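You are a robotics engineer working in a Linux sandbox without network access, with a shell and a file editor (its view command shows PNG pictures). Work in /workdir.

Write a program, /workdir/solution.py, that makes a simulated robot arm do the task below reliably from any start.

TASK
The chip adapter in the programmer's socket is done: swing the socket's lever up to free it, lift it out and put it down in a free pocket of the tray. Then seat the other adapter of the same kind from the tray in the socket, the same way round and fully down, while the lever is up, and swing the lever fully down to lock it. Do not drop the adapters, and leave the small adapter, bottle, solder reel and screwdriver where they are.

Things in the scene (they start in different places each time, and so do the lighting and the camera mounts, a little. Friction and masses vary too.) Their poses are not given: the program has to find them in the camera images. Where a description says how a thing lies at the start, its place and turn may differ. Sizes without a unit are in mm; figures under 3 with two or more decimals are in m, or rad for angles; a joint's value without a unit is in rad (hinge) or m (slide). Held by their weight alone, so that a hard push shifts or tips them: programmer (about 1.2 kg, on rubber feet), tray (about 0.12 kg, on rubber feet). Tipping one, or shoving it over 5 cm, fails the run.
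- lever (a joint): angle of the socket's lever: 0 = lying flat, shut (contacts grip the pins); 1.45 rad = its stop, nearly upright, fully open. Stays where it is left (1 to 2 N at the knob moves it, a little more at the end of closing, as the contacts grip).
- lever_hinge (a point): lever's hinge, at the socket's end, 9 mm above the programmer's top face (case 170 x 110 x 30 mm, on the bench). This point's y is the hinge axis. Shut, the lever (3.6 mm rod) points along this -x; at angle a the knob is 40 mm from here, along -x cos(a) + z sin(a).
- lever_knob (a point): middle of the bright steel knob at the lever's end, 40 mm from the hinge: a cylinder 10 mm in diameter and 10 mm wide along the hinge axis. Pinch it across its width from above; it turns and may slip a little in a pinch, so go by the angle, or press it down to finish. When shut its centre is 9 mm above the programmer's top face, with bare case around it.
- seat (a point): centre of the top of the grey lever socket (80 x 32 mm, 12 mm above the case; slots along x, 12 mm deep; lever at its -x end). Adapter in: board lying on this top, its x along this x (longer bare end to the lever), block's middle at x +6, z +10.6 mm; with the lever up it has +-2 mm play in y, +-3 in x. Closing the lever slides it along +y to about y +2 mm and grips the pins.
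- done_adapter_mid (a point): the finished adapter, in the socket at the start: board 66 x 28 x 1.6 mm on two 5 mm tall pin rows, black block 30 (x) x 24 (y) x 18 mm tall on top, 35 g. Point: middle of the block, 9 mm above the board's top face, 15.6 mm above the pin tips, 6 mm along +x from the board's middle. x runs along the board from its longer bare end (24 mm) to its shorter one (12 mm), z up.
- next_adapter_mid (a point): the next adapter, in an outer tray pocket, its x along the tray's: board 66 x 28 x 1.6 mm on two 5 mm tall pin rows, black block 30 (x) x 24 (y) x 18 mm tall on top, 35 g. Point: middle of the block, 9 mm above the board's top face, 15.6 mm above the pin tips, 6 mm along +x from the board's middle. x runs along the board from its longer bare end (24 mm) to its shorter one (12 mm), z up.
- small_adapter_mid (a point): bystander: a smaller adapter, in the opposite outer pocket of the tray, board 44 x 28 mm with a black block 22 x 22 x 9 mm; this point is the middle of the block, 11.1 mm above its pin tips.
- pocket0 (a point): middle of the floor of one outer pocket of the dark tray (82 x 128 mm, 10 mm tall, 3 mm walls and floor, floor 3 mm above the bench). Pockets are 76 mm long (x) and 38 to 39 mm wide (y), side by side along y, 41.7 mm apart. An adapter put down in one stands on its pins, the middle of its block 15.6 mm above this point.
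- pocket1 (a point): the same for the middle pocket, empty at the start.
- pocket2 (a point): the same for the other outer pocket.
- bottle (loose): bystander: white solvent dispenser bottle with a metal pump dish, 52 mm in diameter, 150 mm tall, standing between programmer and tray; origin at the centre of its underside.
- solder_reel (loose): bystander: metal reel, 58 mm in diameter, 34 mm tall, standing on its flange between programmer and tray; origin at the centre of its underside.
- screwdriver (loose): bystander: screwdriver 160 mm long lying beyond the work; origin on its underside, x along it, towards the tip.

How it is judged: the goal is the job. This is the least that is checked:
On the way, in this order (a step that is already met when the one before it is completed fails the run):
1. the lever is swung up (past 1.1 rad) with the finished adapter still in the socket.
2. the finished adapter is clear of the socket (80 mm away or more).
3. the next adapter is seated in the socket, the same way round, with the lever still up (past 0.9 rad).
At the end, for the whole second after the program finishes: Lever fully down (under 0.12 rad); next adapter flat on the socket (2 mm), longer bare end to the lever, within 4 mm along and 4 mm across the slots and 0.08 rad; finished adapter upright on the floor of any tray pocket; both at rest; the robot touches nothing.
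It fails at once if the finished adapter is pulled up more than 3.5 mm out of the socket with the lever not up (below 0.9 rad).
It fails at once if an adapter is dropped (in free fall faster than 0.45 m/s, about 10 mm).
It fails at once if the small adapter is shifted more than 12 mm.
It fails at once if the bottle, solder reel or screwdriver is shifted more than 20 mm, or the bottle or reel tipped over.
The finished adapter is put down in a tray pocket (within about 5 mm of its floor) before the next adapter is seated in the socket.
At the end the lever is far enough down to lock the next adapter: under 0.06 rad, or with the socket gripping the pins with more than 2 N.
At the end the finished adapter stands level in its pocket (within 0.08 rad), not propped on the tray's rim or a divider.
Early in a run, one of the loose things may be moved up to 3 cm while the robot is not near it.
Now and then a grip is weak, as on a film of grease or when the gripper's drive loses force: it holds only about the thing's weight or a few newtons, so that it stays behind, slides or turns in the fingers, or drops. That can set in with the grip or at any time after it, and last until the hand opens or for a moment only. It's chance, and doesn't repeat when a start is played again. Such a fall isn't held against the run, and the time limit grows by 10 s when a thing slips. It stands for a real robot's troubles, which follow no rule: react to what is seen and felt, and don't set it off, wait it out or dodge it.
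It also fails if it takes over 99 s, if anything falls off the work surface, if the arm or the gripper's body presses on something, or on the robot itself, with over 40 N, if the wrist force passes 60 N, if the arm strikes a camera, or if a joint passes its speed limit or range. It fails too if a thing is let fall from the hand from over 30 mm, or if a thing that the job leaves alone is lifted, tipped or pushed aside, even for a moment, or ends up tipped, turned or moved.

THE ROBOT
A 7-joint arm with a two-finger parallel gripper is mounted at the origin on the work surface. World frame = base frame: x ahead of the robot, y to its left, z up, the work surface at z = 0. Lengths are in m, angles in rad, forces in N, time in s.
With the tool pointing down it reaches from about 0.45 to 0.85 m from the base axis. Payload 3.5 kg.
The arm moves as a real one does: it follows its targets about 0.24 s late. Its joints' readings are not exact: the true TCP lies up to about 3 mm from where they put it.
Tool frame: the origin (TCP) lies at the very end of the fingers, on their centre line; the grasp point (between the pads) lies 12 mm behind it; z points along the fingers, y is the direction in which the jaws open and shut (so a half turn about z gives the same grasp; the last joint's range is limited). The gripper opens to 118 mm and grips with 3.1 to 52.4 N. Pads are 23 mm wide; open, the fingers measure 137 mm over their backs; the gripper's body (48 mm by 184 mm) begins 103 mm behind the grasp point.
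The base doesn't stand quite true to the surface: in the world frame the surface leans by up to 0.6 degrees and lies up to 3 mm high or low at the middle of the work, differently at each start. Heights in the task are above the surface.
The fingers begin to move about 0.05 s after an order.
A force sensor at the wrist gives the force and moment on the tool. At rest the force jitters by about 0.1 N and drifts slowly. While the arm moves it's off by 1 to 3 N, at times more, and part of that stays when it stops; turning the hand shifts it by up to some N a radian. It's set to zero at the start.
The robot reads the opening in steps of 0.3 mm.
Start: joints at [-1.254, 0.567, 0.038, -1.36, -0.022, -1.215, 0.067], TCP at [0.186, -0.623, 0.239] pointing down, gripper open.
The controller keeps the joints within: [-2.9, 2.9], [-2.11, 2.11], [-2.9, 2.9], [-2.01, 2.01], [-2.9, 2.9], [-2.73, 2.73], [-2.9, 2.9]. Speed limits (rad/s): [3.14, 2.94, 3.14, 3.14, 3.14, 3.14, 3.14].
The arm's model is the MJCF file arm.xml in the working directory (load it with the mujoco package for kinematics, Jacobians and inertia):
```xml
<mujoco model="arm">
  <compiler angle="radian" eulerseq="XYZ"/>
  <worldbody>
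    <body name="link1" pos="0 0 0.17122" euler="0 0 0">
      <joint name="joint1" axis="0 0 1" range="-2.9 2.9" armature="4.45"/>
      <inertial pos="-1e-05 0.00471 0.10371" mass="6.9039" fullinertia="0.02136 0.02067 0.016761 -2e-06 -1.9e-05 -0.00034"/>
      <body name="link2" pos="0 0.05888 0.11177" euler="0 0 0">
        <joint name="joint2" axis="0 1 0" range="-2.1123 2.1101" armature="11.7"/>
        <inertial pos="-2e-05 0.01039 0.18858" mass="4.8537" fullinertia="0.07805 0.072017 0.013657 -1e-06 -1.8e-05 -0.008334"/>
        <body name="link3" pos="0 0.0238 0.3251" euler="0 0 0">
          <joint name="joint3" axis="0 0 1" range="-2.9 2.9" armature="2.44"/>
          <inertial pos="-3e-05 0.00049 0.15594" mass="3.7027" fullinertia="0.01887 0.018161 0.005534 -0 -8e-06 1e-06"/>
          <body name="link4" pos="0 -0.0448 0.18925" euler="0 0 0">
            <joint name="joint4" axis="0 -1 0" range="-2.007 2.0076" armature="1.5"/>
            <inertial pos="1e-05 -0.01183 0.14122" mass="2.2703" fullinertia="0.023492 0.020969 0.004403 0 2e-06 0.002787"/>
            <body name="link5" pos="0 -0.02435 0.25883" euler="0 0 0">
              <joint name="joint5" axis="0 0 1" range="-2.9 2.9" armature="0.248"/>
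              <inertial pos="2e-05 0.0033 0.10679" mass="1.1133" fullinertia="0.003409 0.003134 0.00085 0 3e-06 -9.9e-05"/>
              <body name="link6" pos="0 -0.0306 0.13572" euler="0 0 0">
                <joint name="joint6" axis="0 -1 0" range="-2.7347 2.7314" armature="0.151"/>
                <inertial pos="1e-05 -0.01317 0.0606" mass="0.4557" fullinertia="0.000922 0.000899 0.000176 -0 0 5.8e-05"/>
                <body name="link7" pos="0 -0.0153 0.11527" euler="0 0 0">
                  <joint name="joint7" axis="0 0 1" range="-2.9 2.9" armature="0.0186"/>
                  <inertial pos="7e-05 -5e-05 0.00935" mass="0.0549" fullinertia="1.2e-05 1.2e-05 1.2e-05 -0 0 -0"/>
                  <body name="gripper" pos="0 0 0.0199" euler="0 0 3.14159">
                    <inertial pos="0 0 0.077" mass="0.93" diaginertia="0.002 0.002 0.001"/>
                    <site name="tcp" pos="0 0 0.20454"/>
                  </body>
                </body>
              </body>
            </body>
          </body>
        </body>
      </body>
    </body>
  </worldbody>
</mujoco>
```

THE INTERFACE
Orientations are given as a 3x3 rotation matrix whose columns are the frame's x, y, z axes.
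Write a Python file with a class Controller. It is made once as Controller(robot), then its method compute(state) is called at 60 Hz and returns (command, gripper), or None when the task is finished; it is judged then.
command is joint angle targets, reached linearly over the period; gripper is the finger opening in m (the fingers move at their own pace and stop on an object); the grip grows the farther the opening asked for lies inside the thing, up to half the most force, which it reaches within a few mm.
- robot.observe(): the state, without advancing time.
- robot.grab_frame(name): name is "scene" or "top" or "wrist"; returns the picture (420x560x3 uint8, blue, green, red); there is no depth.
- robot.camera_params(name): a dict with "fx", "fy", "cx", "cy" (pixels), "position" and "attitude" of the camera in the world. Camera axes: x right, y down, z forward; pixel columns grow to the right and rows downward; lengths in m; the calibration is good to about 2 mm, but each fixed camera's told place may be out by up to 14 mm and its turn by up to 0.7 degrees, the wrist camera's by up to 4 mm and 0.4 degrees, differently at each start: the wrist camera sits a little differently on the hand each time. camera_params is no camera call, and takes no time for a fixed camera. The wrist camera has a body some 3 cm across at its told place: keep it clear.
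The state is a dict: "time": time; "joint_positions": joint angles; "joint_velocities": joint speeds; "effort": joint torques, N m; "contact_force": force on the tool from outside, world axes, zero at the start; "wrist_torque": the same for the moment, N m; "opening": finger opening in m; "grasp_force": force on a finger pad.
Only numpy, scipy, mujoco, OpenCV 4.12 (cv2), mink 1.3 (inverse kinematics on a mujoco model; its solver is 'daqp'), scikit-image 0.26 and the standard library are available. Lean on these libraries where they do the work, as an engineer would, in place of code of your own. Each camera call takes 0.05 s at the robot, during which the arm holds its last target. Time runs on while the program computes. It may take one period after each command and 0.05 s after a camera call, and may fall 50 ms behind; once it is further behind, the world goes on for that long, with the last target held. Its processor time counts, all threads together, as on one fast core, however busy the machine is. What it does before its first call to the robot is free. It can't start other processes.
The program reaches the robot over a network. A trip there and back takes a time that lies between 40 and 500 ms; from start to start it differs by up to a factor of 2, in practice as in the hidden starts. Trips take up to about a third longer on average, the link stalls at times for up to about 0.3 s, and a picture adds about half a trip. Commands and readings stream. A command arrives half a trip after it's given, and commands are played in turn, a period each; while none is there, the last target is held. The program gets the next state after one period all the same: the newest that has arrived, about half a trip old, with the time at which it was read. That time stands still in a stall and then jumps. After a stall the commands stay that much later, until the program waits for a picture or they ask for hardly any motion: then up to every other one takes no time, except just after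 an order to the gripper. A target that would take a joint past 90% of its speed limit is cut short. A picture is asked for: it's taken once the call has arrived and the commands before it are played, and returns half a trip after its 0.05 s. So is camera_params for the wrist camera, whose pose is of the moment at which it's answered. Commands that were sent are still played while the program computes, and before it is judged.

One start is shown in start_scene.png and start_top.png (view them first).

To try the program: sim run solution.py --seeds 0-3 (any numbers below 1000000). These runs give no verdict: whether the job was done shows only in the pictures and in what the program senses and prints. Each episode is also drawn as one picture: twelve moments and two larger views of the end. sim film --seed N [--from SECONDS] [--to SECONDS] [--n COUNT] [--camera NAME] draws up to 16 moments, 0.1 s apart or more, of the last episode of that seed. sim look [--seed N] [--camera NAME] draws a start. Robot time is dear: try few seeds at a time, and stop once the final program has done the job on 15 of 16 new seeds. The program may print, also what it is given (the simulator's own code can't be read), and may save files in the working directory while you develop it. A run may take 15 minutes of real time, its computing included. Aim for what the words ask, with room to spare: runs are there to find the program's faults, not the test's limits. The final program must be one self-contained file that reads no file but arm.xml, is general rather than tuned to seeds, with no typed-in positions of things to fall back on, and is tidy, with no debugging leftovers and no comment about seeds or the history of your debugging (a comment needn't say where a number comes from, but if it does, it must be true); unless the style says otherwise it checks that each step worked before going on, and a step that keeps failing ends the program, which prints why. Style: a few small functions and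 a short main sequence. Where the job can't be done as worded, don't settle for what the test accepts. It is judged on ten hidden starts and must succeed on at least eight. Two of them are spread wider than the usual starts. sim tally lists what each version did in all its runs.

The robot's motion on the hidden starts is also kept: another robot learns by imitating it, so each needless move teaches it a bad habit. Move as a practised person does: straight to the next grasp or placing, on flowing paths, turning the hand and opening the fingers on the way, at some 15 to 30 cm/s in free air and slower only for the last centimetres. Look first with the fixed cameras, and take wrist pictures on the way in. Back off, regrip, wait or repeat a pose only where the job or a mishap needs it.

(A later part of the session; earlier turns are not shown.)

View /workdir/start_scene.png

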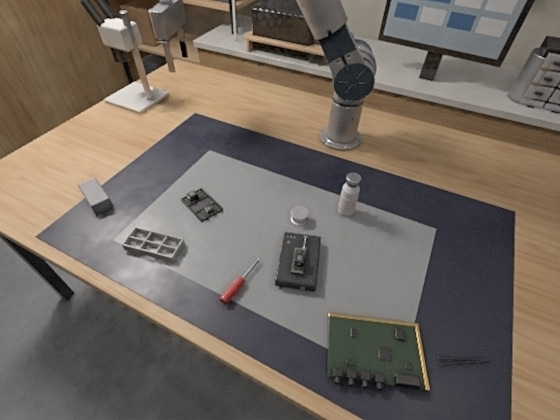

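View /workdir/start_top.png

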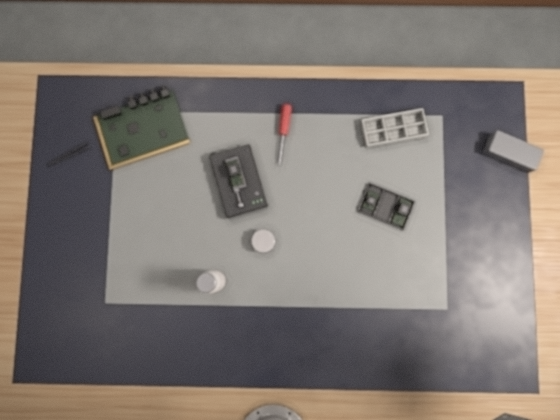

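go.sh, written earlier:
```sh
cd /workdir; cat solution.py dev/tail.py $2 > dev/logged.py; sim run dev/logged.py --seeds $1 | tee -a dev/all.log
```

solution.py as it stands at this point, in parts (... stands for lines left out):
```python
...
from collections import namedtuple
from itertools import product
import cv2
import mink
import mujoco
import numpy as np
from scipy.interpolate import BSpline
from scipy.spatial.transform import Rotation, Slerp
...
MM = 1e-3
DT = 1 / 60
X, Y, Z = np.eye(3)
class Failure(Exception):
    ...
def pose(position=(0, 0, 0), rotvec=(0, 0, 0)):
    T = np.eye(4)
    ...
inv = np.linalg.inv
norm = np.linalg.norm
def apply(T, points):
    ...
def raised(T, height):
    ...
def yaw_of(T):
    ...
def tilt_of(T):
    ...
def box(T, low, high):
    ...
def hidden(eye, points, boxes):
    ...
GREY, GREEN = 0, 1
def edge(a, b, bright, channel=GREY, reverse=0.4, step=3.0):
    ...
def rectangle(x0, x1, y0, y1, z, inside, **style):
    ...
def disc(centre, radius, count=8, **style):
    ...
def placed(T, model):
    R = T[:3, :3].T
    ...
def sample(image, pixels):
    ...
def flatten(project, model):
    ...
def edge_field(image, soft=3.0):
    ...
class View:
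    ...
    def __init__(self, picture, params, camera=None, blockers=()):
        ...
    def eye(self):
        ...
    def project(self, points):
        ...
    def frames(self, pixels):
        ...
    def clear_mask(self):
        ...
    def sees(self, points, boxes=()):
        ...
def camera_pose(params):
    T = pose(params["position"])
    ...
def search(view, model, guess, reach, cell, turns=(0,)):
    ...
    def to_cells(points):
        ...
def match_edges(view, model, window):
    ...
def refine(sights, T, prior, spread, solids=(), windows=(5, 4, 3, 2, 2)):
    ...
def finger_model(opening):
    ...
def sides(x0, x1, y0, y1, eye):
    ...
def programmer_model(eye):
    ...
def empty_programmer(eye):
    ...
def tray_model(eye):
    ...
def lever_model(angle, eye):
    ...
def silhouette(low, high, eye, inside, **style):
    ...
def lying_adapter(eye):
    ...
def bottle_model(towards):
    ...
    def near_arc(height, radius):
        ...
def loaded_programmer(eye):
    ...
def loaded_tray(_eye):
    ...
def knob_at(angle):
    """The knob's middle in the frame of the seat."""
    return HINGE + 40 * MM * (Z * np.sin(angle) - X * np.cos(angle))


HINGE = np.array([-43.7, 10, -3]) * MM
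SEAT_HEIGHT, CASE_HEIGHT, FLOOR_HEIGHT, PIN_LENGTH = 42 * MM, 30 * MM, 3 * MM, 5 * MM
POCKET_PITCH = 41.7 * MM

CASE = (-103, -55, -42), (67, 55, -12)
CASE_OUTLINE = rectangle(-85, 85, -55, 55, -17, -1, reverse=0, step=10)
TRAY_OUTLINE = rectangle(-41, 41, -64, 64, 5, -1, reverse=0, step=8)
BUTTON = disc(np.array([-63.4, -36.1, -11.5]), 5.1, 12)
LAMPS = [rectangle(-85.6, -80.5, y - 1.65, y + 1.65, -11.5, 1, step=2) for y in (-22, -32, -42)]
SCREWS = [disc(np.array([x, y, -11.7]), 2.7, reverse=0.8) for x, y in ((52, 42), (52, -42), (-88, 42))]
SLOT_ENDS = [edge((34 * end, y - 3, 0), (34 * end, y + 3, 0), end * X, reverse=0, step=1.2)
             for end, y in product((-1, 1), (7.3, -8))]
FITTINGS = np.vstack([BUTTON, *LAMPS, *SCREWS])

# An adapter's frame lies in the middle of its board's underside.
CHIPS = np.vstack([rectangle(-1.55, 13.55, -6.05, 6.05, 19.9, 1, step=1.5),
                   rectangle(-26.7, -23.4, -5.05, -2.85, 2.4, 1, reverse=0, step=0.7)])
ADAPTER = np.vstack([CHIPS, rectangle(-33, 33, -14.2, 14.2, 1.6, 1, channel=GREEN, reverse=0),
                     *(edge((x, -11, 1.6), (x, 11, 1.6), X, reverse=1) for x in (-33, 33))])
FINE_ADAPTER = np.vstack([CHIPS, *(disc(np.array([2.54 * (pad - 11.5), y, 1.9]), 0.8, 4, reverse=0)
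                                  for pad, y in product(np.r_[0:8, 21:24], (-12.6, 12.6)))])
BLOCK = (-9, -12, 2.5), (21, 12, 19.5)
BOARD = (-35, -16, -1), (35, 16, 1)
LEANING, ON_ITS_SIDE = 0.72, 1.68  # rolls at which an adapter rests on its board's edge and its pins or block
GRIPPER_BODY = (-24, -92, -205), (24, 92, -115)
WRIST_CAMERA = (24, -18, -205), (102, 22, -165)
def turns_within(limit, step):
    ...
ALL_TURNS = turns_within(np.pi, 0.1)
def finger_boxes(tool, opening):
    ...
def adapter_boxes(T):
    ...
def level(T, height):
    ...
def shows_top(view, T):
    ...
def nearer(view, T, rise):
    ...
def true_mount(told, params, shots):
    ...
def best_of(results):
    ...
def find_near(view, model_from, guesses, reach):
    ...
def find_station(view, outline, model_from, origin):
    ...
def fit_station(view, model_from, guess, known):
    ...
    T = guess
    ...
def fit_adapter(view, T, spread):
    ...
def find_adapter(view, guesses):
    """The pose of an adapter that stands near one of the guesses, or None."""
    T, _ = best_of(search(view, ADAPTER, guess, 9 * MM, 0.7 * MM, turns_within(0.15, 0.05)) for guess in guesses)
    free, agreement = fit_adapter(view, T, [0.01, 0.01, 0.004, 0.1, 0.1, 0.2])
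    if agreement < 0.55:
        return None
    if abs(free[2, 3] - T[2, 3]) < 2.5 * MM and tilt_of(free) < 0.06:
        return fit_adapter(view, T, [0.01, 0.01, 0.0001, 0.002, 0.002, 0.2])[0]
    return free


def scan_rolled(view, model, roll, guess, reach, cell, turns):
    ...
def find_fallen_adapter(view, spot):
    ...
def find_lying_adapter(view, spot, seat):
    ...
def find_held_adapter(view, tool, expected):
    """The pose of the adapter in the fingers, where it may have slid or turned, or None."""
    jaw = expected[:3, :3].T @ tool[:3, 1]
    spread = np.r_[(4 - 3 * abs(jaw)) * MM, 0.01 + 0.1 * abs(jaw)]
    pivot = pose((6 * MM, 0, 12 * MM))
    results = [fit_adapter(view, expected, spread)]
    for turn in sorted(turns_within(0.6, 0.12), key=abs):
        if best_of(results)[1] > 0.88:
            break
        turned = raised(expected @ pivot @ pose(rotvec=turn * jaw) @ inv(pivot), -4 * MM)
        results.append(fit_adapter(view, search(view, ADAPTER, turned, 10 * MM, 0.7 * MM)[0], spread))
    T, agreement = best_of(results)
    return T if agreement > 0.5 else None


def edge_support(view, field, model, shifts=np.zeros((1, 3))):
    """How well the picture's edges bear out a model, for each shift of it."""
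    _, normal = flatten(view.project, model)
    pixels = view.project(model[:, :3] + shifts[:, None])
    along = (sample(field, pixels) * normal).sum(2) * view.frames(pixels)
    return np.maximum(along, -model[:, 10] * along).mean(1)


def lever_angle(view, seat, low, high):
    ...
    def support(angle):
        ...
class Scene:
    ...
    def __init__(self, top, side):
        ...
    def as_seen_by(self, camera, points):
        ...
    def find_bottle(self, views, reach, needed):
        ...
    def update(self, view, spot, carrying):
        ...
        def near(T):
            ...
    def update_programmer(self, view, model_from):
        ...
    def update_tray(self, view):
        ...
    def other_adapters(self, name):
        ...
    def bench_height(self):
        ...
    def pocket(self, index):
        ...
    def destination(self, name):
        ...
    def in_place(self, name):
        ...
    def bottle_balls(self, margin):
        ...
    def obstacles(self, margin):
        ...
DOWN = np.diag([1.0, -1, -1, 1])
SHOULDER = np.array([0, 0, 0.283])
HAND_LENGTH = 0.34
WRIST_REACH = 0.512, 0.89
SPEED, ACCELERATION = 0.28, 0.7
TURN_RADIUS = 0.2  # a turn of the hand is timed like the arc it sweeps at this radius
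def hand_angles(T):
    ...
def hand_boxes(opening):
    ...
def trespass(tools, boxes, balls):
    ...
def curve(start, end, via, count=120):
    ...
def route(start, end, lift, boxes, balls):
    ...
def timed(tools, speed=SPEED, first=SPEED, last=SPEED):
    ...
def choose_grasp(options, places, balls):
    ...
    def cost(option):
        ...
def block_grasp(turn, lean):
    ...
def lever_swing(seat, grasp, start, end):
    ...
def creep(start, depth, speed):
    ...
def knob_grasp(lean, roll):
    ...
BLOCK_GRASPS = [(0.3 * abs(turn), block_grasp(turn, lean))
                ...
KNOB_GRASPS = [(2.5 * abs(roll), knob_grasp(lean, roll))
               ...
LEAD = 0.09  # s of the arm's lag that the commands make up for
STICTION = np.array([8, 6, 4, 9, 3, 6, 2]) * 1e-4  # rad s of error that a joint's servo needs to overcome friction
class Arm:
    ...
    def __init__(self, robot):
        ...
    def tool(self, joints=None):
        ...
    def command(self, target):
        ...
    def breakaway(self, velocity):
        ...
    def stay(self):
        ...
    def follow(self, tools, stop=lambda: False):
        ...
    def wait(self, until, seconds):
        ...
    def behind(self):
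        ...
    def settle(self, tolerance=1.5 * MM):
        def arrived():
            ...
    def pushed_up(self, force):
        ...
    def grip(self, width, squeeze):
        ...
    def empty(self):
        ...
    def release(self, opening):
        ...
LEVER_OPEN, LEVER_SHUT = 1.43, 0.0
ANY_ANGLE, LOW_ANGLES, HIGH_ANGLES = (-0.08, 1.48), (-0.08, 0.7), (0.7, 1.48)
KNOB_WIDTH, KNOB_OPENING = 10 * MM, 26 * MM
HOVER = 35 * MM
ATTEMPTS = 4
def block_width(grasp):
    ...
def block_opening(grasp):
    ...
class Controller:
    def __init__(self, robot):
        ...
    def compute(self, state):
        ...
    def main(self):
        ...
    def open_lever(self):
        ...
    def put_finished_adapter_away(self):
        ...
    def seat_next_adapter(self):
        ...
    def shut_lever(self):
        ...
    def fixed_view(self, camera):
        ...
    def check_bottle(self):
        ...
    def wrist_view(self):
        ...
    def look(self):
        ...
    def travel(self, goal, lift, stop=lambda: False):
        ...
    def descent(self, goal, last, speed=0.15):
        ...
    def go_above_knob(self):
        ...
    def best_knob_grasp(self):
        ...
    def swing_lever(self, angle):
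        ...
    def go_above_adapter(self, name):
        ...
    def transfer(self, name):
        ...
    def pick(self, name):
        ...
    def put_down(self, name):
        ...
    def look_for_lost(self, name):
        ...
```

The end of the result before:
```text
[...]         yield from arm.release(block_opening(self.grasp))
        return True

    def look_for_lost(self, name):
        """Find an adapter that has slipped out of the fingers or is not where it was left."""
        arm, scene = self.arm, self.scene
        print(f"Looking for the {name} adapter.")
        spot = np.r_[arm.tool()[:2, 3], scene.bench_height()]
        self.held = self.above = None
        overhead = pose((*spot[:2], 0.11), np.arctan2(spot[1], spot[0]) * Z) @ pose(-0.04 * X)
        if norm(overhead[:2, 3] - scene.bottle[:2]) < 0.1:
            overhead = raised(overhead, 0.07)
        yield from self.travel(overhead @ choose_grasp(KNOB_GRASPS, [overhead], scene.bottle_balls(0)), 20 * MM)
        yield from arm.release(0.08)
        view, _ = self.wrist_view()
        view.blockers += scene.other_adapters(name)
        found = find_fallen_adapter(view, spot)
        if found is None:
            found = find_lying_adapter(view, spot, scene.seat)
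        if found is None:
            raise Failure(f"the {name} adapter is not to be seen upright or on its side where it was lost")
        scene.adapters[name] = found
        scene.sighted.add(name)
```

```bash
cd /workdir/dev && cat ed.py go.sh tail.py rq.py rh.py rp.py vw.py tr.py rf.py; ls -lt runs | head -50; cp ../solution.py v11.py
```

```text
def sub(*pairs,f='/workdir/solution.py'):
    s=open(f).read()
    for a,b in zip(pairs[::2],pairs[1::2]):
        if isinstance(a,tuple):
            assert s.count(a[0])==1,(s.count(a[0]),a[0]); i=s.index(a[0]); j=s.index(a[1],i) if a[1] else len(s); s=s[:i]+b+s[j:]
        else:
            assert s.count(a)==1,(s.count(a),a); s=s.replace(a,b)
    open(f,'w').write(s)
cd /workdir; cat solution.py dev/tail.py $2 > dev/logged.py; sim run dev/logged.py --seeds $1 | tee -a dev/all.log

import pickle, time as _time
np.set_printoptions(suppress=True,linewidth=200)
def _show(T): return None if T is None else np.r_[T[:3,3]*1e3,np.degrees(Rotation.from_matrix(T[:3,:3]).as_euler('xyz'))].round(1).tolist()
_Q=[]; _refine=refine
def refine(*a,**k):
    r=_refine(*a,**k); _Q.append(round(float(r[1]),2)); return r
_C=Controller
class Controller(_C):
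    def __init__(s,robot):
        s.D=[];s.L=[]; s.tag='%d'%abs(robot.camera_params('top')['position'][0]*1e6); print('tag',s.tag)
        super().__init__(robot); print('rough',_show(s.scene.seat),_show(s.scene.tray),(s.scene.bottle*1e3).round())
    def fixed_view(s,c):
        im=s.robot.grab_frame(c);p=s.robot.camera_params(c); s.D.append(dict(n=c,im=im,c=p,t=s.robot.observe()['time'])); return View(im,p)
    def wrist_view(s):
        r=s.robot; got=[]
        class W:
            observe=staticmethod(r.observe)
            def grab_frame(_,n): got.append(r.grab_frame(n)); return got[-1]
        s.robot=W(); sc=pickle.dumps(s.scene.__dict__); fs=s.first_shot
        try: v,T=super().wrist_view()
        finally: s.robot=r
        s.D.append(dict(n='wrist',im=got[0],c=s.wrist,T=T,M=s.mount,st=s.arm.state,t=s.arm.state['time'],held=s.held,scene=sc,first=fs)); return v,T
    def look(s,*a,**k):
        t=_time.process_time(); _Q.clear()
        try: return super().look(*a,**k)
        finally:
            c=s.scene; near=norm((s.arm.target-c.seat)[:2,3])<norm((s.arm.target-c.tray)[:2,3]); B=c.seat if near else c.pocket(0)
            s.D[-1].update(after=pickle.dumps(c.__dict__),held2=s.held)
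            print('%.1f'%s.arm.state['time'],'seat' if near else 'tray',_show(B),'lev %.2f'%c.lever,*([('held',_show(s.grasp@s.held))] if s.held is not None else [(n[0],_show(inv(B)@T)) for n,T in c.adapters.items() if T is not None and norm((T-B)[:2,3])<.15]),'cpu %.2f'%(_time.process_time()-t),(c.bottle[:2]*1e3).round())
    def compute(s,st):
        try: r=super().compute(st)
        except Exception:
            import traceback; print(traceback.format_exc()); r=None
        s.L.append((st,s.arm.target,s.arm.opening))
        if r is None:
            w=[l[0]['time'] for a,l in zip(s.L,s.L[10:]) if .015<l[2]==a[2]<.0261 and abs(l[0]['opening']-l[2]-.004)<.001 and abs(a[0]['opening']-l[2]-.004)<.001 and l[0]['grasp_force']<20]
            f=max(s.L,key=lambda l:norm(l[0]['contact_force']))[0]; print('weak',w[:1],w[-1:],'peak',f['time'],f['contact_force'].round())
        if r is None or len(s.L)%400==0: pickle.dump((s.D,s.L),open(f'/workdir/dev/runs/{s.tag}.pkl','wb'))
        return r
from u import *
import sys,glob,time; sys.path.insert(0,'..'); from solution import *
import solution as S
from multiprocessing import Pool
Q=[];bo=S.best_of
def b2(r): r=bo(r);Q.append(round(float(r[1]),2));return r
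S.best_of=b2
def job(f):
  D,L=pickle.load(open(f,'rb')); o={True:[],False:[]};q=[];h=[];ad=[];rng=np.random.default_rng(0);err=0;tm=0
  for d in D:
    if 'after' not in d: continue
    s=pickle.loads(d['after']);b=pickle.loads(d['scene']); T=d['T']; v=View(d['im'],d['c'],T@d['M'],finger_boxes(T,d['st']['opening']))
    if d['held'] is not None:
      H=find_held_adapter(v,T,T@d['held'])
      if H is None: h.append(None); continue
      h.append((float(abs(show(inv(T@d['held'])@H)).max().round(1)),Q[-1])); v.blockers+=adapter_boxes(H)
    near=bool(norm((T-s['seat'])[:2,3])<norm((T-s['tray'])[:2,3])); m=(programmer_model if d['held'] is None else empty_programmer) if near else tray_model
    g=o[near][-1] if o[near] else b['seat' if near else 'tray']; t=time.time()
    B=fit_station(v,m,g,bool(o[near])); q.append(Q[-1]); tm=max(tm,time.time()-t)
    if not o[near]:
      for _ in range(4): err=max(err,abs(show(inv(B)@fit_station(v,m,level(B,B[2,3])@pose(rng.uniform(-1,1,3)*(.025,.025,.008),Z*rng.uniform(-.07,.07)),False))).max())
    o[near].append(B)
    if d['held'] is None:
      for a in s['adapters'].values():
        if a is not None and norm((a-B)[:2,3])<.1: A=find_adapter(v,[level(a,B[2,3]+(0 if near else .005))]); ad.append(Q[-1] if A is None or abs(A[2,3]-B[2,3]-(0 if near else .005))<.001 else -1)
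  return f[5:11],[np.ptp([show(B)[:3] for B in o[k]],axis=0).round(1) for k in o if o[k]],'pert %.1f t %.2f'%(err,tm),min(q),h,min(ad)
for r in Pool(4).map(job,sorted(glob.glob('runs/*.pkl'))): print(*r)
from u import *
import sys,glob,time; sys.path.insert(0,'..'); from solution import *
for f in sorted(glob.glob('runs/*.pkl')):
  D,L=pickle.load(open(f,'rb'))
  for d in D:
    if d.get('held') is None: continue
    T=d['T']; v=View(d['im'],d['c'],T@d['M'],finger_boxes(T,d['st']['opening'])); t=time.time(); h=find_held_adapter(v,T,T@d['held']); t=time.time()-t
    jaw=(T@d['held'])[:3,:3].T@T[:3,1]; e=[]
    for sh,a in((5,.15),(8,-.3),(10,.5)):
      h2=find_held_adapter(v,T,raised(T@d['held']@pose((.006,0,.012))@pose(rotvec=a*jaw)@pose((-.006,0,-.012)),sh*MM)); e.append(None if h2 is None else round(float(abs(show(inv(h)@h2)).max()),1))
    print(f,show(inv(T@d['held'])@h).round(1),round(t,2),e)
from u import *
import sys,glob; sys.path.insert(0,'..'); from solution import *
import solution as S
Q=[];rf=S.refine
def r2(*a,**k): r=rf(*a,**k);Q.append(round(float(r[1]),2));return r
S.refine=r2
for f in ([f'runs/{a}.pkl' for a in sys.argv[1:]] or sorted(glob.glob('runs/*.pkl'))):
  D,L=pickle.load(open(f,'rb')); print(f)
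  for d in D:
    if 'after' not in d: continue
    s=pickle.loads(d['after']);b=pickle.loads(d['scene']); T=d['T']; v=View(d['im'],d['c'],T@d['M'],finger_boxes(T,d['st']['opening'])); Q.clear()
    if d['held2'] is not None: v.blockers+=adapter_boxes(T@d['held2'])
    near=norm((T-s['seat'])[:2,3])<norm((T-s['tray'])[:2,3])
    B=fit_station(v,programmer_model if d['held2'] is None else empty_programmer,b['seat'],d['first'] is None) if near else fit_station(v,tray_model,b['tray'],b['adapters']['next'] is not None)
    if B is None: print('none',Q); continue
    o=''
    if near and d['held2'] is None:
      fld=np.dstack(edge_field(v.image[...,0],soft=8)); A=np.arange(-.08,1.5,.01); sc=np.array([edge_support(v,fld,placed(B,lever_model(a,apply(inv(B),v.eye))))[0] for a in A]); k=sc.argmax(); s2=np.where(abs(A-A[k])>.25,sc,0)
      o='lev %.2f (%.2f) 2nd %.2f (%.2f)'%(A[k],sc[k],A[s2.argmax()],s2.max())
    fr=[show(inv(B)@fit_adapter(v,a,[.01,.01,.004,.1,.1,.2])[0]).round(1) for a in s['adapters'].values() if a is not None and d['held2'] is None and norm((a-B)[:2,3])<.1]
    print('%.1f'%d['t'],show(B).round(1),Q[:2],o,*fr)
from u import *
import sys; sys.path.insert(0,'..'); from solution import *
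D,L=pickle.load(open(f'runs/{sys.argv[1]}.pkl','rb')); W=[d for d in D if d['n']=='wrist']
idx=[int(a) for a in sys.argv[2:]] or range(len(W)); out=[]
for i in idx:
    d=W[i]; s=pickle.loads(d.get('after',d['scene'])); v=View(d['im'],d['c'],d['T']@d['M']); eye=apply(inv(s['seat']),v.eye)
    ms=[placed(s['seat'],programmer_model(eye)),placed(s['tray'],tray_model(apply(inv(s['tray']),v.eye))),placed(s['seat'],lever_model(s['lever'],eye))[::2]]
    h=d.get('held2'); ms+=[placed(T,ADAPTER[::2]) for T in ([d['T']@h] if h is not None else s['adapters'].values()) if T is not None]
    k=2 if len(idx)>2 else 3
    o=overlay(d['im'],v,ms,k,(125,0,435,420)); cv2.putText(o,'%d t=%.1f'%(i,d['t']),(5,20),0,.6,(0,255,0),2); out.append(o)
n=min(3,len(out)); out+=[out[0]*0]*(-len(out)%n)
cv2.imwrite('m.png',np.vstack([np.hstack(out[i:i+n]) for i in range(0,len(out),n)]))
from u import *
import sys,mujoco
D,L=pickle.load(open(f'runs/{sys.argv[1]}.pkl','rb'))
m=mujoco.MjModel.from_xml_path('../arm.xml');d=mujoco.MjData(m)
def fk(q): d.qpos[:]=q;mujoco.mj_kinematics(m,d);return d.site_xpos[0].copy()
s=pickle.loads([x for x in D if 'after' in x][-1]['after'])
for st,T,g in L[::int(sys.argv[4]) if len(sys.argv)>4 else 5]:
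    if float(sys.argv[2])<st['time']<float(sys.argv[3]):
        B=min(s['seat'],s['tray'],key=lambda B:np.linalg.norm((B-T)[:2,3])); f=lambda p:((p-B[:3,3])@B[:3,:3]*1e3).round(1)
        print('%.2f'%st['time'],f(T[:3,3]),f(fk(st['joint_positions'])),'F',(st['contact_force']@B[:3,:3]).round(1),'g %.1f %.1f %.1fN'%(g*1e3,st['opening']*1e3,st['grasp_force']))
from u import *
import sys,glob,time; sys.path.insert(0,'..'); from solution import *
import solution as S
Q=[];bo=S.best_of
def b2(r): r=list(r);Q.append([round(float(x[1]),2) for x in r]);return bo(r)
S.best_of=b2
out=[]
for f in sorted(glob.glob('keep/*.pkl')):
  D,L=pickle.load(open(f,'rb'))
  for d in D:
    if d['n']!='wrist' or 'after' in d: continue
    s=Scene.__new__(Scene); s.__dict__=pickle.loads(d['scene']); T=d['T']; name='next' if s.adapters['next'] is not None and norm((s.adapters['finished']-s.pocket(0))[:2,3])<.01 else 'finished'
    v=View(d['im'],d['c'],T@d['M'],finger_boxes(T,d['st']['opening'])+s.other_adapters(name)); t=time.time()
    sp=np.r_[T[:2,3]+.04*T[:2,0],s.bench_height()];A=find_fallen_adapter(v,sp);A=find_lying_adapter(v,sp,s.seat) if A is None else A; print(f,name,None if A is None else show(A),round(time.time()-t,1),Q[-4:])
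    out.append(overlay(d['im'],v,[] if A is None else [placed(A,ADAPTER if tilt_of(A)<1.2 else lying_adapter(apply(inv(A),v.eye)))],2,(100,60,400,320)))
    if A is not None:
      g=choose_grasp(BLOCK_GRASPS,[A,s.destination(name)],np.vstack(s.obstacles(.015))); print('   ',*[np.degrees(hand_angles(B@g)).round() for B in(pose(),A,s.destination(name))],trespass([A@g,s.destination(name)@g],hand_boxes(.04),np.vstack(s.obstacles(.015))))
out+=[out[0]*0]*(-len(out)%3)
cv2.imwrite('m.png',np.vstack([np.hstack(out[i:i+3]) for i in range(0,len(out),3)]))
total 186900
-rw-r--r-- 1 agent agent 15573166 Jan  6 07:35 412378b.pkl
-rw-r--r-- 1 agent agent 15573166 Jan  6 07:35 412378.pkl
-rw-r--r-- 1 agent agent  9432781 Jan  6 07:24 414553.pkl
-rw-r--r-- 1 agent agent  9389062 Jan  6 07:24 426145.pkl
-rw-r--r-- 1 agent agent 10056268 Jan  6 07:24 430244.pkl
-rw-r--r-- 1 agent agent  9984321 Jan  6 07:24 422570.pkl
-rw-r--r-- 1 agent agent 11690629 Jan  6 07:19 394223.pkl
-rw-r--r-- 1 agent agent 11632578 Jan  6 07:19 447504.pkl
-rw-r--r-- 1 agent agent 11629403 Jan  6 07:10 407651.pkl
-rw-r--r-- 1 agent agent 11583300 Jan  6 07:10 425217.pkl
-rw-r--r-- 1 agent agent  9403209 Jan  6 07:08 416981.pkl
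-rw-r--r-- 1 agent agent  9380616 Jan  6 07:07 426731.pkl
-rw-r--r-- 1 agent agent  9342097 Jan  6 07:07 419041.pkl
-rw-r--r-- 1 agent agent  9352472 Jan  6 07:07 413437.pkl
-rw-r--r-- 1 agent agent  9321018 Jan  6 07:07 431344.pkl
-rw-r--r-- 1 agent agent  9354700 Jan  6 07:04 423649.pkl
-rw-r--r-- 1 agent agent  9327817 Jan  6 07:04 399607.pkl
-rw-r--r-- 1 agent agent  9321015 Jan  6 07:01 416254.pkl
```

```bash
cd /workdir/dev && export OMP_NUM_THREADS=1 && rm runs/412378b.pkl; cp runs/412378.pkl runs/glare0.pkl; rm runs/412378.pkl; python rq.py > rq_before.txt; cat rq_before.txt; python rp.py glare0
python - <<'E'
from ed import sub
sub('''CHIPS = np.vstack([rectangle(-1.55, 13.55, -6.05, 6.05, 19.9, 1, step=1.5),
''','''CHIPS = np.vstack([rectangle(-1.55, 13.55, -6.05, 6.05, 19.9, 1, step=1.5),
                   rectangle(-7.8, 19.8, -11.1, 11.1, 19.6, 1, reverse=0),
''')
E
python rq.py; python rp.py glare0
```

```text
394223 [array([4.1, 2. , 1.4]), array([0.2, 0.4, 0.4])] pert 0.1 t 0.22 0.63 [(1.0, 0.97), (1.2, 0.95)] 0.49
399607 [array([0.7, 0.5, 0.2]), array([0.1, 0.2, 0.1])] pert 0.1 t 0.19 0.85 [(0.4, 0.98), (0.8, 0.97)] 0.89
407651 [array([1.5, 3.1, 0.4]), array([0.3, 1. , 0.2])] pert 0.1 t 0.21 0.89 [(1.6, 0.96), (3.9, 0.97)] 0.92
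413437 [array([0.6, 0.6, 0.6]), array([0.3, 0.5, 0. ])] pert 0.1 t 0.21 0.82 [(0.4, 0.98), (0.8, 0.98)] 0.95
414553 [array([0.9, 1. , 0.5]), array([0.2, 0.2, 0. ])] pert 0.8 t 0.20 0.84 [(1.1, 0.91), (0.6, 0.98)] 0.94
416254 [array([1.8, 1.5, 1.2]), array([0. , 0.2, 0.2])] pert 0.3 t 0.20 0.85 [(0.7, 0.97), (0.4, 0.98)] 0.95
416981 [array([0.2, 1. , 0.5]), array([0.3, 0.5, 0. ])] pert 0.2 t 0.19 0.85 [(2.3, 0.98), (0.3, 0.93)] 0.93
419041 [array([0.8, 1. , 0.6]), array([0.4, 1.1, 0.3])] pert 1.9 t 0.17 0.85 [(0.5, 0.99), (0.6, 0.99)] 0.96
422570 [array([1.1, 1. , 1.1]), array([0.3, 0.5, 0.2])] pert 0.6 t 0.18 0.77 [(0.8, 1.0), (0.6, 0.98)] 0.93
423649 [array([0.7, 1. , 0.6]), array([0.2, 0.7, 0.2])] pert 0.2 t 0.19 0.85 [(0.8, 0.96), (0.5, 0.89)] 0.89
425217 [array([0.9, 2.6, 0.5]), array([0.1, 0.8, 0.8])] pert 0.1 t 0.18 0.76 [(0.9, 0.99), (0.6, 0.95)] 0.91
426145 [array([0.4, 0.2, 0.2]), array([0.2, 0.3, 0.2])] pert 0.6 t 0.20 0.85 [(0.5, 0.99), (0.4, 0.97)] 0.94
426731 [array([0.9, 1.1, 0.1]), array([0.1, 0.3, 0.2])] pert 0.1 t 0.19 0.84 [(0.4, 0.99), (0.8, 0.98)] 0.92
430244 [array([0.8, 1. , 0.2]), array([0. , 0.2, 0.4])] pert 0.1 t 0.19 0.87 [(1.7, 0.98), (0.6, 0.97)] 0.93
431344 [array([0.4, 0.3, 0.6]), array([0.2, 0.1, 0. ])] pert 0.2 t 0.20 0.88 [(2.7, 0.78), (0.4, 0.98)] 0.9
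447504 [array([0.5, 1.7, 0.4]), array([1.9, 4.1, 0.9])] pert 1.3 t 0.20 0.86 [(0.6, 0.97), (1.1, 0.97)] 0.94
glare0 [array([0.8, 1.2, 0.4]), array([0.4, 0.4, 0.5])] pert 0.1 t 0.20 0.78 [(3.2, 0.93), (8.8, 0.72), (31.2, 0.67)] -1
runs/glare0.pkl
5.0 [516.5 115.6  42.6   0.2  -0.  -18.1] [0.9, 0.9] lev 0.81 (0.29) 2nd -0.07 (0.28) [-0.6  1.8 -1.7  0.2  0.1  0.1]
9.9 [516.  116.6  42.6   0.1  -0.1 -18.4] [0.83, 0.83] lev 1.38 (0.34) 2nd 0.21 (0.28) [-2.8  1.9 -4.6 -0.3  1.5  0.2]
13.8 [ 408.  -150.5    0.7    0.2   -0.1   -9.9] [0.93, 0.92] 
17.2 [ 407.7 -150.8    0.1    0.1   -0.2   -9.8] [0.99, 0.99]  [ 0.7 -1.   5.6  0.5 -0.1 -0.2] [-2.2 41.6  5.8  0.4 -0.3 -0.2]
20.6 [516.  116.7  42.7   0.   -0.2 -18.5] [0.88, 0.88] 
25.1 [516.2 116.4  42.9   0.1  -0.  -18.5] [0.93, 0.93] lev 1.39 (0.33) 2nd 1.04 (0.30) [ 7.6  0.1  0.1  0.5 -4.4  0.3]
26.8 [515.7 116.   42.6   0.2   0.1 -18.4] [0.91, 0.9] lev 1.39 (0.39) 2nd 1.13 (0.23) [ 7.4  0.3  0.2  0.4 -3.7  0.4]
28.8 [516.2 116.   42.9   0.   -0.  -18.5] [0.75, 0.74] 
33.2 [516.1 116.4  42.8   0.2  -0.  -18.5] [0.92, 0.91] lev 1.39 (0.34) 2nd 1.04 (0.32) [ 0.3 -0.6 -1.7  0.3 -0.1 -0.3]
37.9 [516.1 116.6  42.9   0.1  -0.1 -18.5] [0.9, 0.9] lev 0.15 (0.34) 2nd 1.01 (0.28) [ 0.3  1.8 -1.7  0.5 -0.1  0.2]
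41.5 [516.  116.7  43.    0.1  -0.  -18.5] [0.88, 0.88] lev 0.16 (0.35) 2nd 1.03 (0.27) [ 0.2  1.8 -2.   0.4  0.2  0.1]
45.1 [516.1 116.7  42.8   0.1  -0.1 -18.5] [0.91, 0.9] lev 0.15 (0.35) 2nd 1.01 (0.26) [ 0.4  1.8 -1.5  0.4 -0.1  0.1]
49.1 [516.  116.8  42.9   0.1  -0.1 -18.5] [0.89, 0.89] lev 0.16 (0.36) 2nd 1.03 (0.27) [ 0.2  1.8 -1.9  0.4  0.2  0.1]
394223 [array([4.1, 2. , 1.4]), array([0.2, 0.4, 0.4])] pert 0.1 t 0.18 0.63 [(0.6, 0.93), (4.0, 0.82)] 0.48
399607 [array([0.7, 0.5, 0.2]), array([0.1, 0.2, 0.2])] pert 0.1 t 0.18 0.84 [(0.6, 0.82), (0.8, 0.92)] 0.82
407651 [array([1.5, 3.1, 0.4]), array([0.3, 1. , 0.2])] pert 0.1 t 0.16 0.89 [(1.4, 0.94), (3.9, 0.88)] 0.81
413437 [array([0.6, 0.6, 0.6]), array([0.3, 0.5, 0. ])] pert 0.1 t 0.17 0.82 [(1.2, 0.84), (0.5, 0.86)] 0.84
414553 [array([0.9, 1. , 0.5]), array([0.2, 0.2, 0. ])] pert 0.8 t 0.18 0.84 [(0.6, 0.93), (0.6, 0.93)] 0.86
416254 [array([1.8, 1.5, 1.2]), array([0. , 0.2, 0.2])] pert 0.3 t 0.18 0.85 [(0.4, 0.79), (0.4, 0.88)] 0.83
416981 [array([0.2, 1. , 0.5]), array([0.3, 0.5, 0. ])] pert 0.2 t 0.16 0.85 [(1.9, 0.96), (0.9, 0.88)] 0.79
419041 [array([0.8, 1. , 0.6]), array([0.4, 1.1, 0.3])] pert 1.9 t 0.17 0.85 [(0.3, 0.9), (0.9, 0.85)] 0.79
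422570 [array([1.1, 1. , 1.1]), array([0.3, 0.5, 0.2])] pert 0.6 t 0.21 0.77 [(0.8, 0.85), (1.1, 0.96)] 0.84
423649 [array([0.7, 1. , 0.6]), array([0.2, 0.7, 0.2])] pert 0.2 t 0.18 0.85 [(0.6, 0.88), (0.5, 0.86)] 0.84
425217 [array([0.9, 2.6, 0.5]), array([0.1, 0.8, 0.8])] pert 0.1 t 0.19 0.76 [(1.3, 0.86), (0.6, 0.93)] 0.83
426145 [array([0.4, 0.2, 0.2]), array([0.2, 0.3, 0.2])] pert 0.6 t 0.20 0.85 [(0.5, 0.93), (0.9, 0.85)] 0.84
426731 [array([0.9, 1.1, 0.1]), array([0.1, 0.3, 0.2])] pert 0.1 t 0.21 0.84 [(0.4, 0.85), (1.2, 0.87)] 0.82
430244 [array([0.8, 1. , 0.2]), array([0. , 0.2, 0.4])] pert 0.1 t 0.18 0.87 [(1.7, 0.95), (0.8, 0.95)] 0.88
431344 [array([0.3, 0.3, 0.6]), array([0.2, 0.1, 0. ])] pert 0.2 t 0.20 0.88 [(2.8, 0.83), (0.7, 0.94)] 0.83
447504 [array([0.5, 1.7, 0.4]), array([1.9, 4.1, 0.9])] pert 1.3 t 0.22 0.86 [(1.1, 0.87), (1.2, 0.94)] 0.88
glare0 [array([1.5, 1.2, 1.2]), array([0.4, 0.4, 0.5])] pert 0.1 t 0.20 0.84 [(3.4, 0.88), (2.1, 0.77), (1.1, 0.72)] -1
runs/glare0.pkl
5.0 [516.5 115.6  42.6   0.2  -0.  -18.1] [0.9, 0.9] lev 0.81 (0.29) 2nd -0.07 (0.28) [-0.6  1.8 -1.8  0.2  0.1  0.1]
9.9 [516.  116.6  42.6   0.1  -0.1 -18.4] [0.83, 0.83] lev 1.38 (0.34) 2nd 0.21 (0.28) [-2.3  1.8 -3.7  0.1  0.8 -0. ]
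13.8 [ 408.  -150.5    0.7    0.2   -0.1   -9.9] [0.93, 0.92] 
17.2 [ 407.7 -150.8    0.1    0.1   -0.2   -9.8] [0.99, 0.99]  [ 1.  -0.8  6.1  0.5 -0.2 -0.1] [-2.3 41.6  5.7  0.5 -0.2 -0.2]
20.6 [516.  116.7  42.7   0.   -0.2 -18.5] [0.88, 0.88] 
25.1 [516.2 116.4  42.9   0.1  -0.  -18.5] [0.93, 0.93] lev 1.39 (0.33) 2nd 1.04 (0.30) [ 7.4  0.1 -0.7  0.3 -4.4  0.4]
26.8 [515.7 116.   42.6   0.2   0.1 -18.4] [0.91, 0.9] lev 1.39 (0.39) 2nd 1.13 (0.23) [ 7.   0.3 -0.8  0.1 -3.8  0.4]
28.8 [516.2 116.   42.9   0.   -0.  -18.5] [0.75, 0.74] 
33.2 [516.1 116.4  42.8   0.2  -0.  -18.5] [0.92, 0.91] lev 1.39 (0.34) 2nd 1.04 (0.32) [ 0.2 -0.6 -2.1  0.3  0.  -0.3]
37.9 [516.1 116.6  42.9   0.1  -0.1 -18.5] [0.9, 0.9] lev 0.15 (0.34) 2nd 1.01 (0.28) [ 0.2  1.8 -2.2  0.5  0.1  0.2]
41.5 [516.  116.7  43.    0.1  -0.  -18.5] [0.88, 0.88] lev 0.16 (0.35) 2nd 1.03 (0.27) [ 0.1  1.8 -2.3  0.4  0.2  0.1]
45.1 [516.1 116.7  42.8   0.1  -0.1 -18.5] [0.91, 0.9] lev 0.15 (0.35) 2nd 1.01 (0.26) [ 0.2  1.8 -2.1  0.4 -0.1  0.1]
49.1 [516.  116.8  42.9   0.1  -0.1 -18.5] [0.89, 0.89] lev 0.16 (0.36) 2nd 1.03 (0.27) [ 0.2  1.8 -2.3  0.4  0.3  0.1]
```

```bash
cd /workdir/dev && export OMP_NUM_THREADS=1 && python - <<'E'
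from ed import sub
sub('''                   rectangle(-7.8, 19.8, -11.1, 11.1, 19.6, 1, reverse=0),
''','',
'''ADAPTER = np.vstack([CHIPS, rectangle(-33,''','''LID = rectangle(-7.8, 19.8, -11.1, 11.1, 19.6, 1, reverse=0)  # stands out when glare washes the board out
ADAPTER = np.vstack([CHIPS, LID, rectangle(-33,''',
'''    if abs(free[2, 3] - T[2, 3]) < 2.5 * MM and''','''    if -6 * MM < free[2, 3] - T[2, 3] < 2.5 * MM and''',
('''    results = [fit_adapter(view, expected, spread)]''','''def edge_support'''),
'''    T, agreement = fit_adapter(view, expected, spread)
    to_beat = agreement + 0.08
    for turn in sorted(turns_within(0.6, 0.12), key=abs):
        if agreement > 0.85:
            break
        turned = raised(expected @ pivot @ pose(rotvec=turn * jaw) @ inv(pivot), -4 * MM)
        slipped, score = fit_adapter(view, search(view, ADAPTER, turned, 10 * MM, 0.7 * MM)[0], spread)
        if score > to_beat:
            T, agreement, to_beat = slipped, score, score
    return T if agreement > 0.5 else None


''')
E
python rq.py; python rh.py; python rf.py | cut -c1-150; python vw.py glare0 1 4 7 8 9 10
```

View /workdir/dev/m.png

```text
394223 [array([4.1, 2. , 1.4]), array([0.2, 0.4, 0.4])] pert 0.1 t 0.21 0.63 [(1.0, 0.95), (1.4, 0.91)] 0.49
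399607 [array([0.7, 0.5, 0.2]), array([0.1, 0.2, 0.1])] pert 0.1 t 0.19 0.85 [(0.4, 0.91), (0.8, 0.95)] 0.86
407651 [array([1.5, 3.1, 0.4]), array([0.3, 1. , 0.2])] pert 0.1 t 0.20 0.89 [(1.5, 0.95), (3.9, 0.94)] 0.9
413437 [array([0.6, 0.6, 0.6]), array([0.3, 0.5, 0. ])] pert 0.1 t 0.21 0.82 [(0.4, 0.93), (0.8, 0.93)] 0.91
414553 [array([0.9, 1. , 0.5]), array([0.2, 0.2, 0. ])] pert 0.8 t 0.20 0.84 [(1.1, 0.92), (0.6, 0.95)] 0.93
416254 [array([1.8, 1.5, 1.2]), array([0. , 0.2, 0.2])] pert 0.3 t 0.19 0.85 [(0.7, 0.9), (0.4, 0.95)] 0.92
416981 [array([0.2, 1. , 0.5]), array([0.3, 0.5, 0. ])] pert 0.2 t 0.21 0.85 [(2.2, 0.99), (0.3, 0.89)] 0.89
419041 [array([0.8, 1. , 0.6]), array([0.4, 1.1, 0.3])] pert 1.9 t 0.19 0.85 [(0.5, 0.95), (0.6, 0.93)] 0.91
422570 [array([1.1, 1. , 1.1]), array([0.3, 0.5, 0.2])] pert 0.6 t 0.20 0.77 [(0.8, 0.95), (0.7, 0.97)] 0.9
423649 [array([0.7, 1. , 0.6]), array([0.2, 0.7, 0.2])] pert 0.2 t 0.18 0.85 [(0.8, 0.93), (0.5, 0.89)] 0.88
425217 [array([0.9, 2.6, 0.5]), array([0.1, 0.8, 0.8])] pert 0.1 t 0.20 0.76 [(0.9, 0.94), (0.6, 0.95)] 0.88
426145 [array([0.4, 0.2, 0.2]), array([0.2, 0.3, 0.2])] pert 0.6 t 0.21 0.85 [(0.5, 0.97), (0.4, 0.92)] 0.91
426731 [array([0.9, 1.1, 0.1]), array([0.1, 0.3, 0.2])] pert 0.1 t 0.19 0.84 [(0.4, 0.94), (0.8, 0.94)] 0.9
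430244 [array([0.8, 1. , 0.2]), array([0. , 0.2, 0.4])] pert 0.1 t 0.20 0.87 [(1.8, 0.97), (0.6, 0.97)] 0.93
431344 [array([0.4, 0.3, 0.6]), array([0.2, 0.1, 0. ])] pert 0.2 t 0.20 0.88 [(2.7, 0.55), (0.4, 0.96)] 0.89
447504 [array([0.5, 1.7, 0.4]), array([1.9, 4.1, 0.9])] pert 1.3 t 0.19 0.86 [(0.6, 0.93), (1.1, 0.96)] 0.91
glare0 [array([1.5, 1.2, 1.2]), array([0.4, 0.4, 0.5])] pert 0.1 t 0.18 0.84 [(3.2, 0.93), (2.2, 0.55), (1.2, 0.61)] 0.65
keep/394223.pkl next [624.72 -38.1   16.11 -96.26   0.    22.92] 1.8 [[0.41, 0.4, 0.41, 0.41], [0.75, 0.41], [0.42, 0.38, 0.35, 0.37], [0.44, 0.37, 0.
    [ 90. -50.   0.] [113.  46.  -0.] [113. -50.   0.] 0
keep/407651.pkl next [ 620.3  -210.31    6.31   -0.02    0.55   -5.95] 0.2 [[0.95, 0.79], [0.75, 0.76, 0.76, 0.75], [0.76, 0.76, 0.76, 0.76], [0.95, 0
    [0. 0. 0.] [-6.  1. -0.] [31.  0.  0.] 0
keep/425217.pkl finished [ 662.2  -135.67   41.14    0.71    0.66  -33.3 ] 0.2 [[0.96, 0.62], [0.96, 0.53, 0.96, 0.96], [0.96, 0.96, 0.96, 0.96], [0.9
    [0. 0. 0.] [-33.   1.   1.] [14.  0.  0.] 0
keep/447504.pkl finished [552.07  18.08   9.7   43.11   0.08  26.74] 1.2 [[0.81, 0.82], [0.54, 0.52, 0.52, 0.54], [0.54, 0.54, 0.52, 0.54], [0.82, 0.5
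    [-90. -23.   0.] [-63.  20.  -0.] [-67. -23.   0.] 0
keep/447504.pkl finished [552.36  17.55  10.53  41.6   -0.09  26.46] 1.4 [[0.77, 0.29], [0.32, 0.36, 0.29, 0.3], [0.34, 0.34, 0.33, 0.34], [0.77, 0.34
    [-90. -23.   0.] [-64.  19.   0.] [-66. -23.  -0.] 0
bash: 19146 Killed                     python rh.py
```

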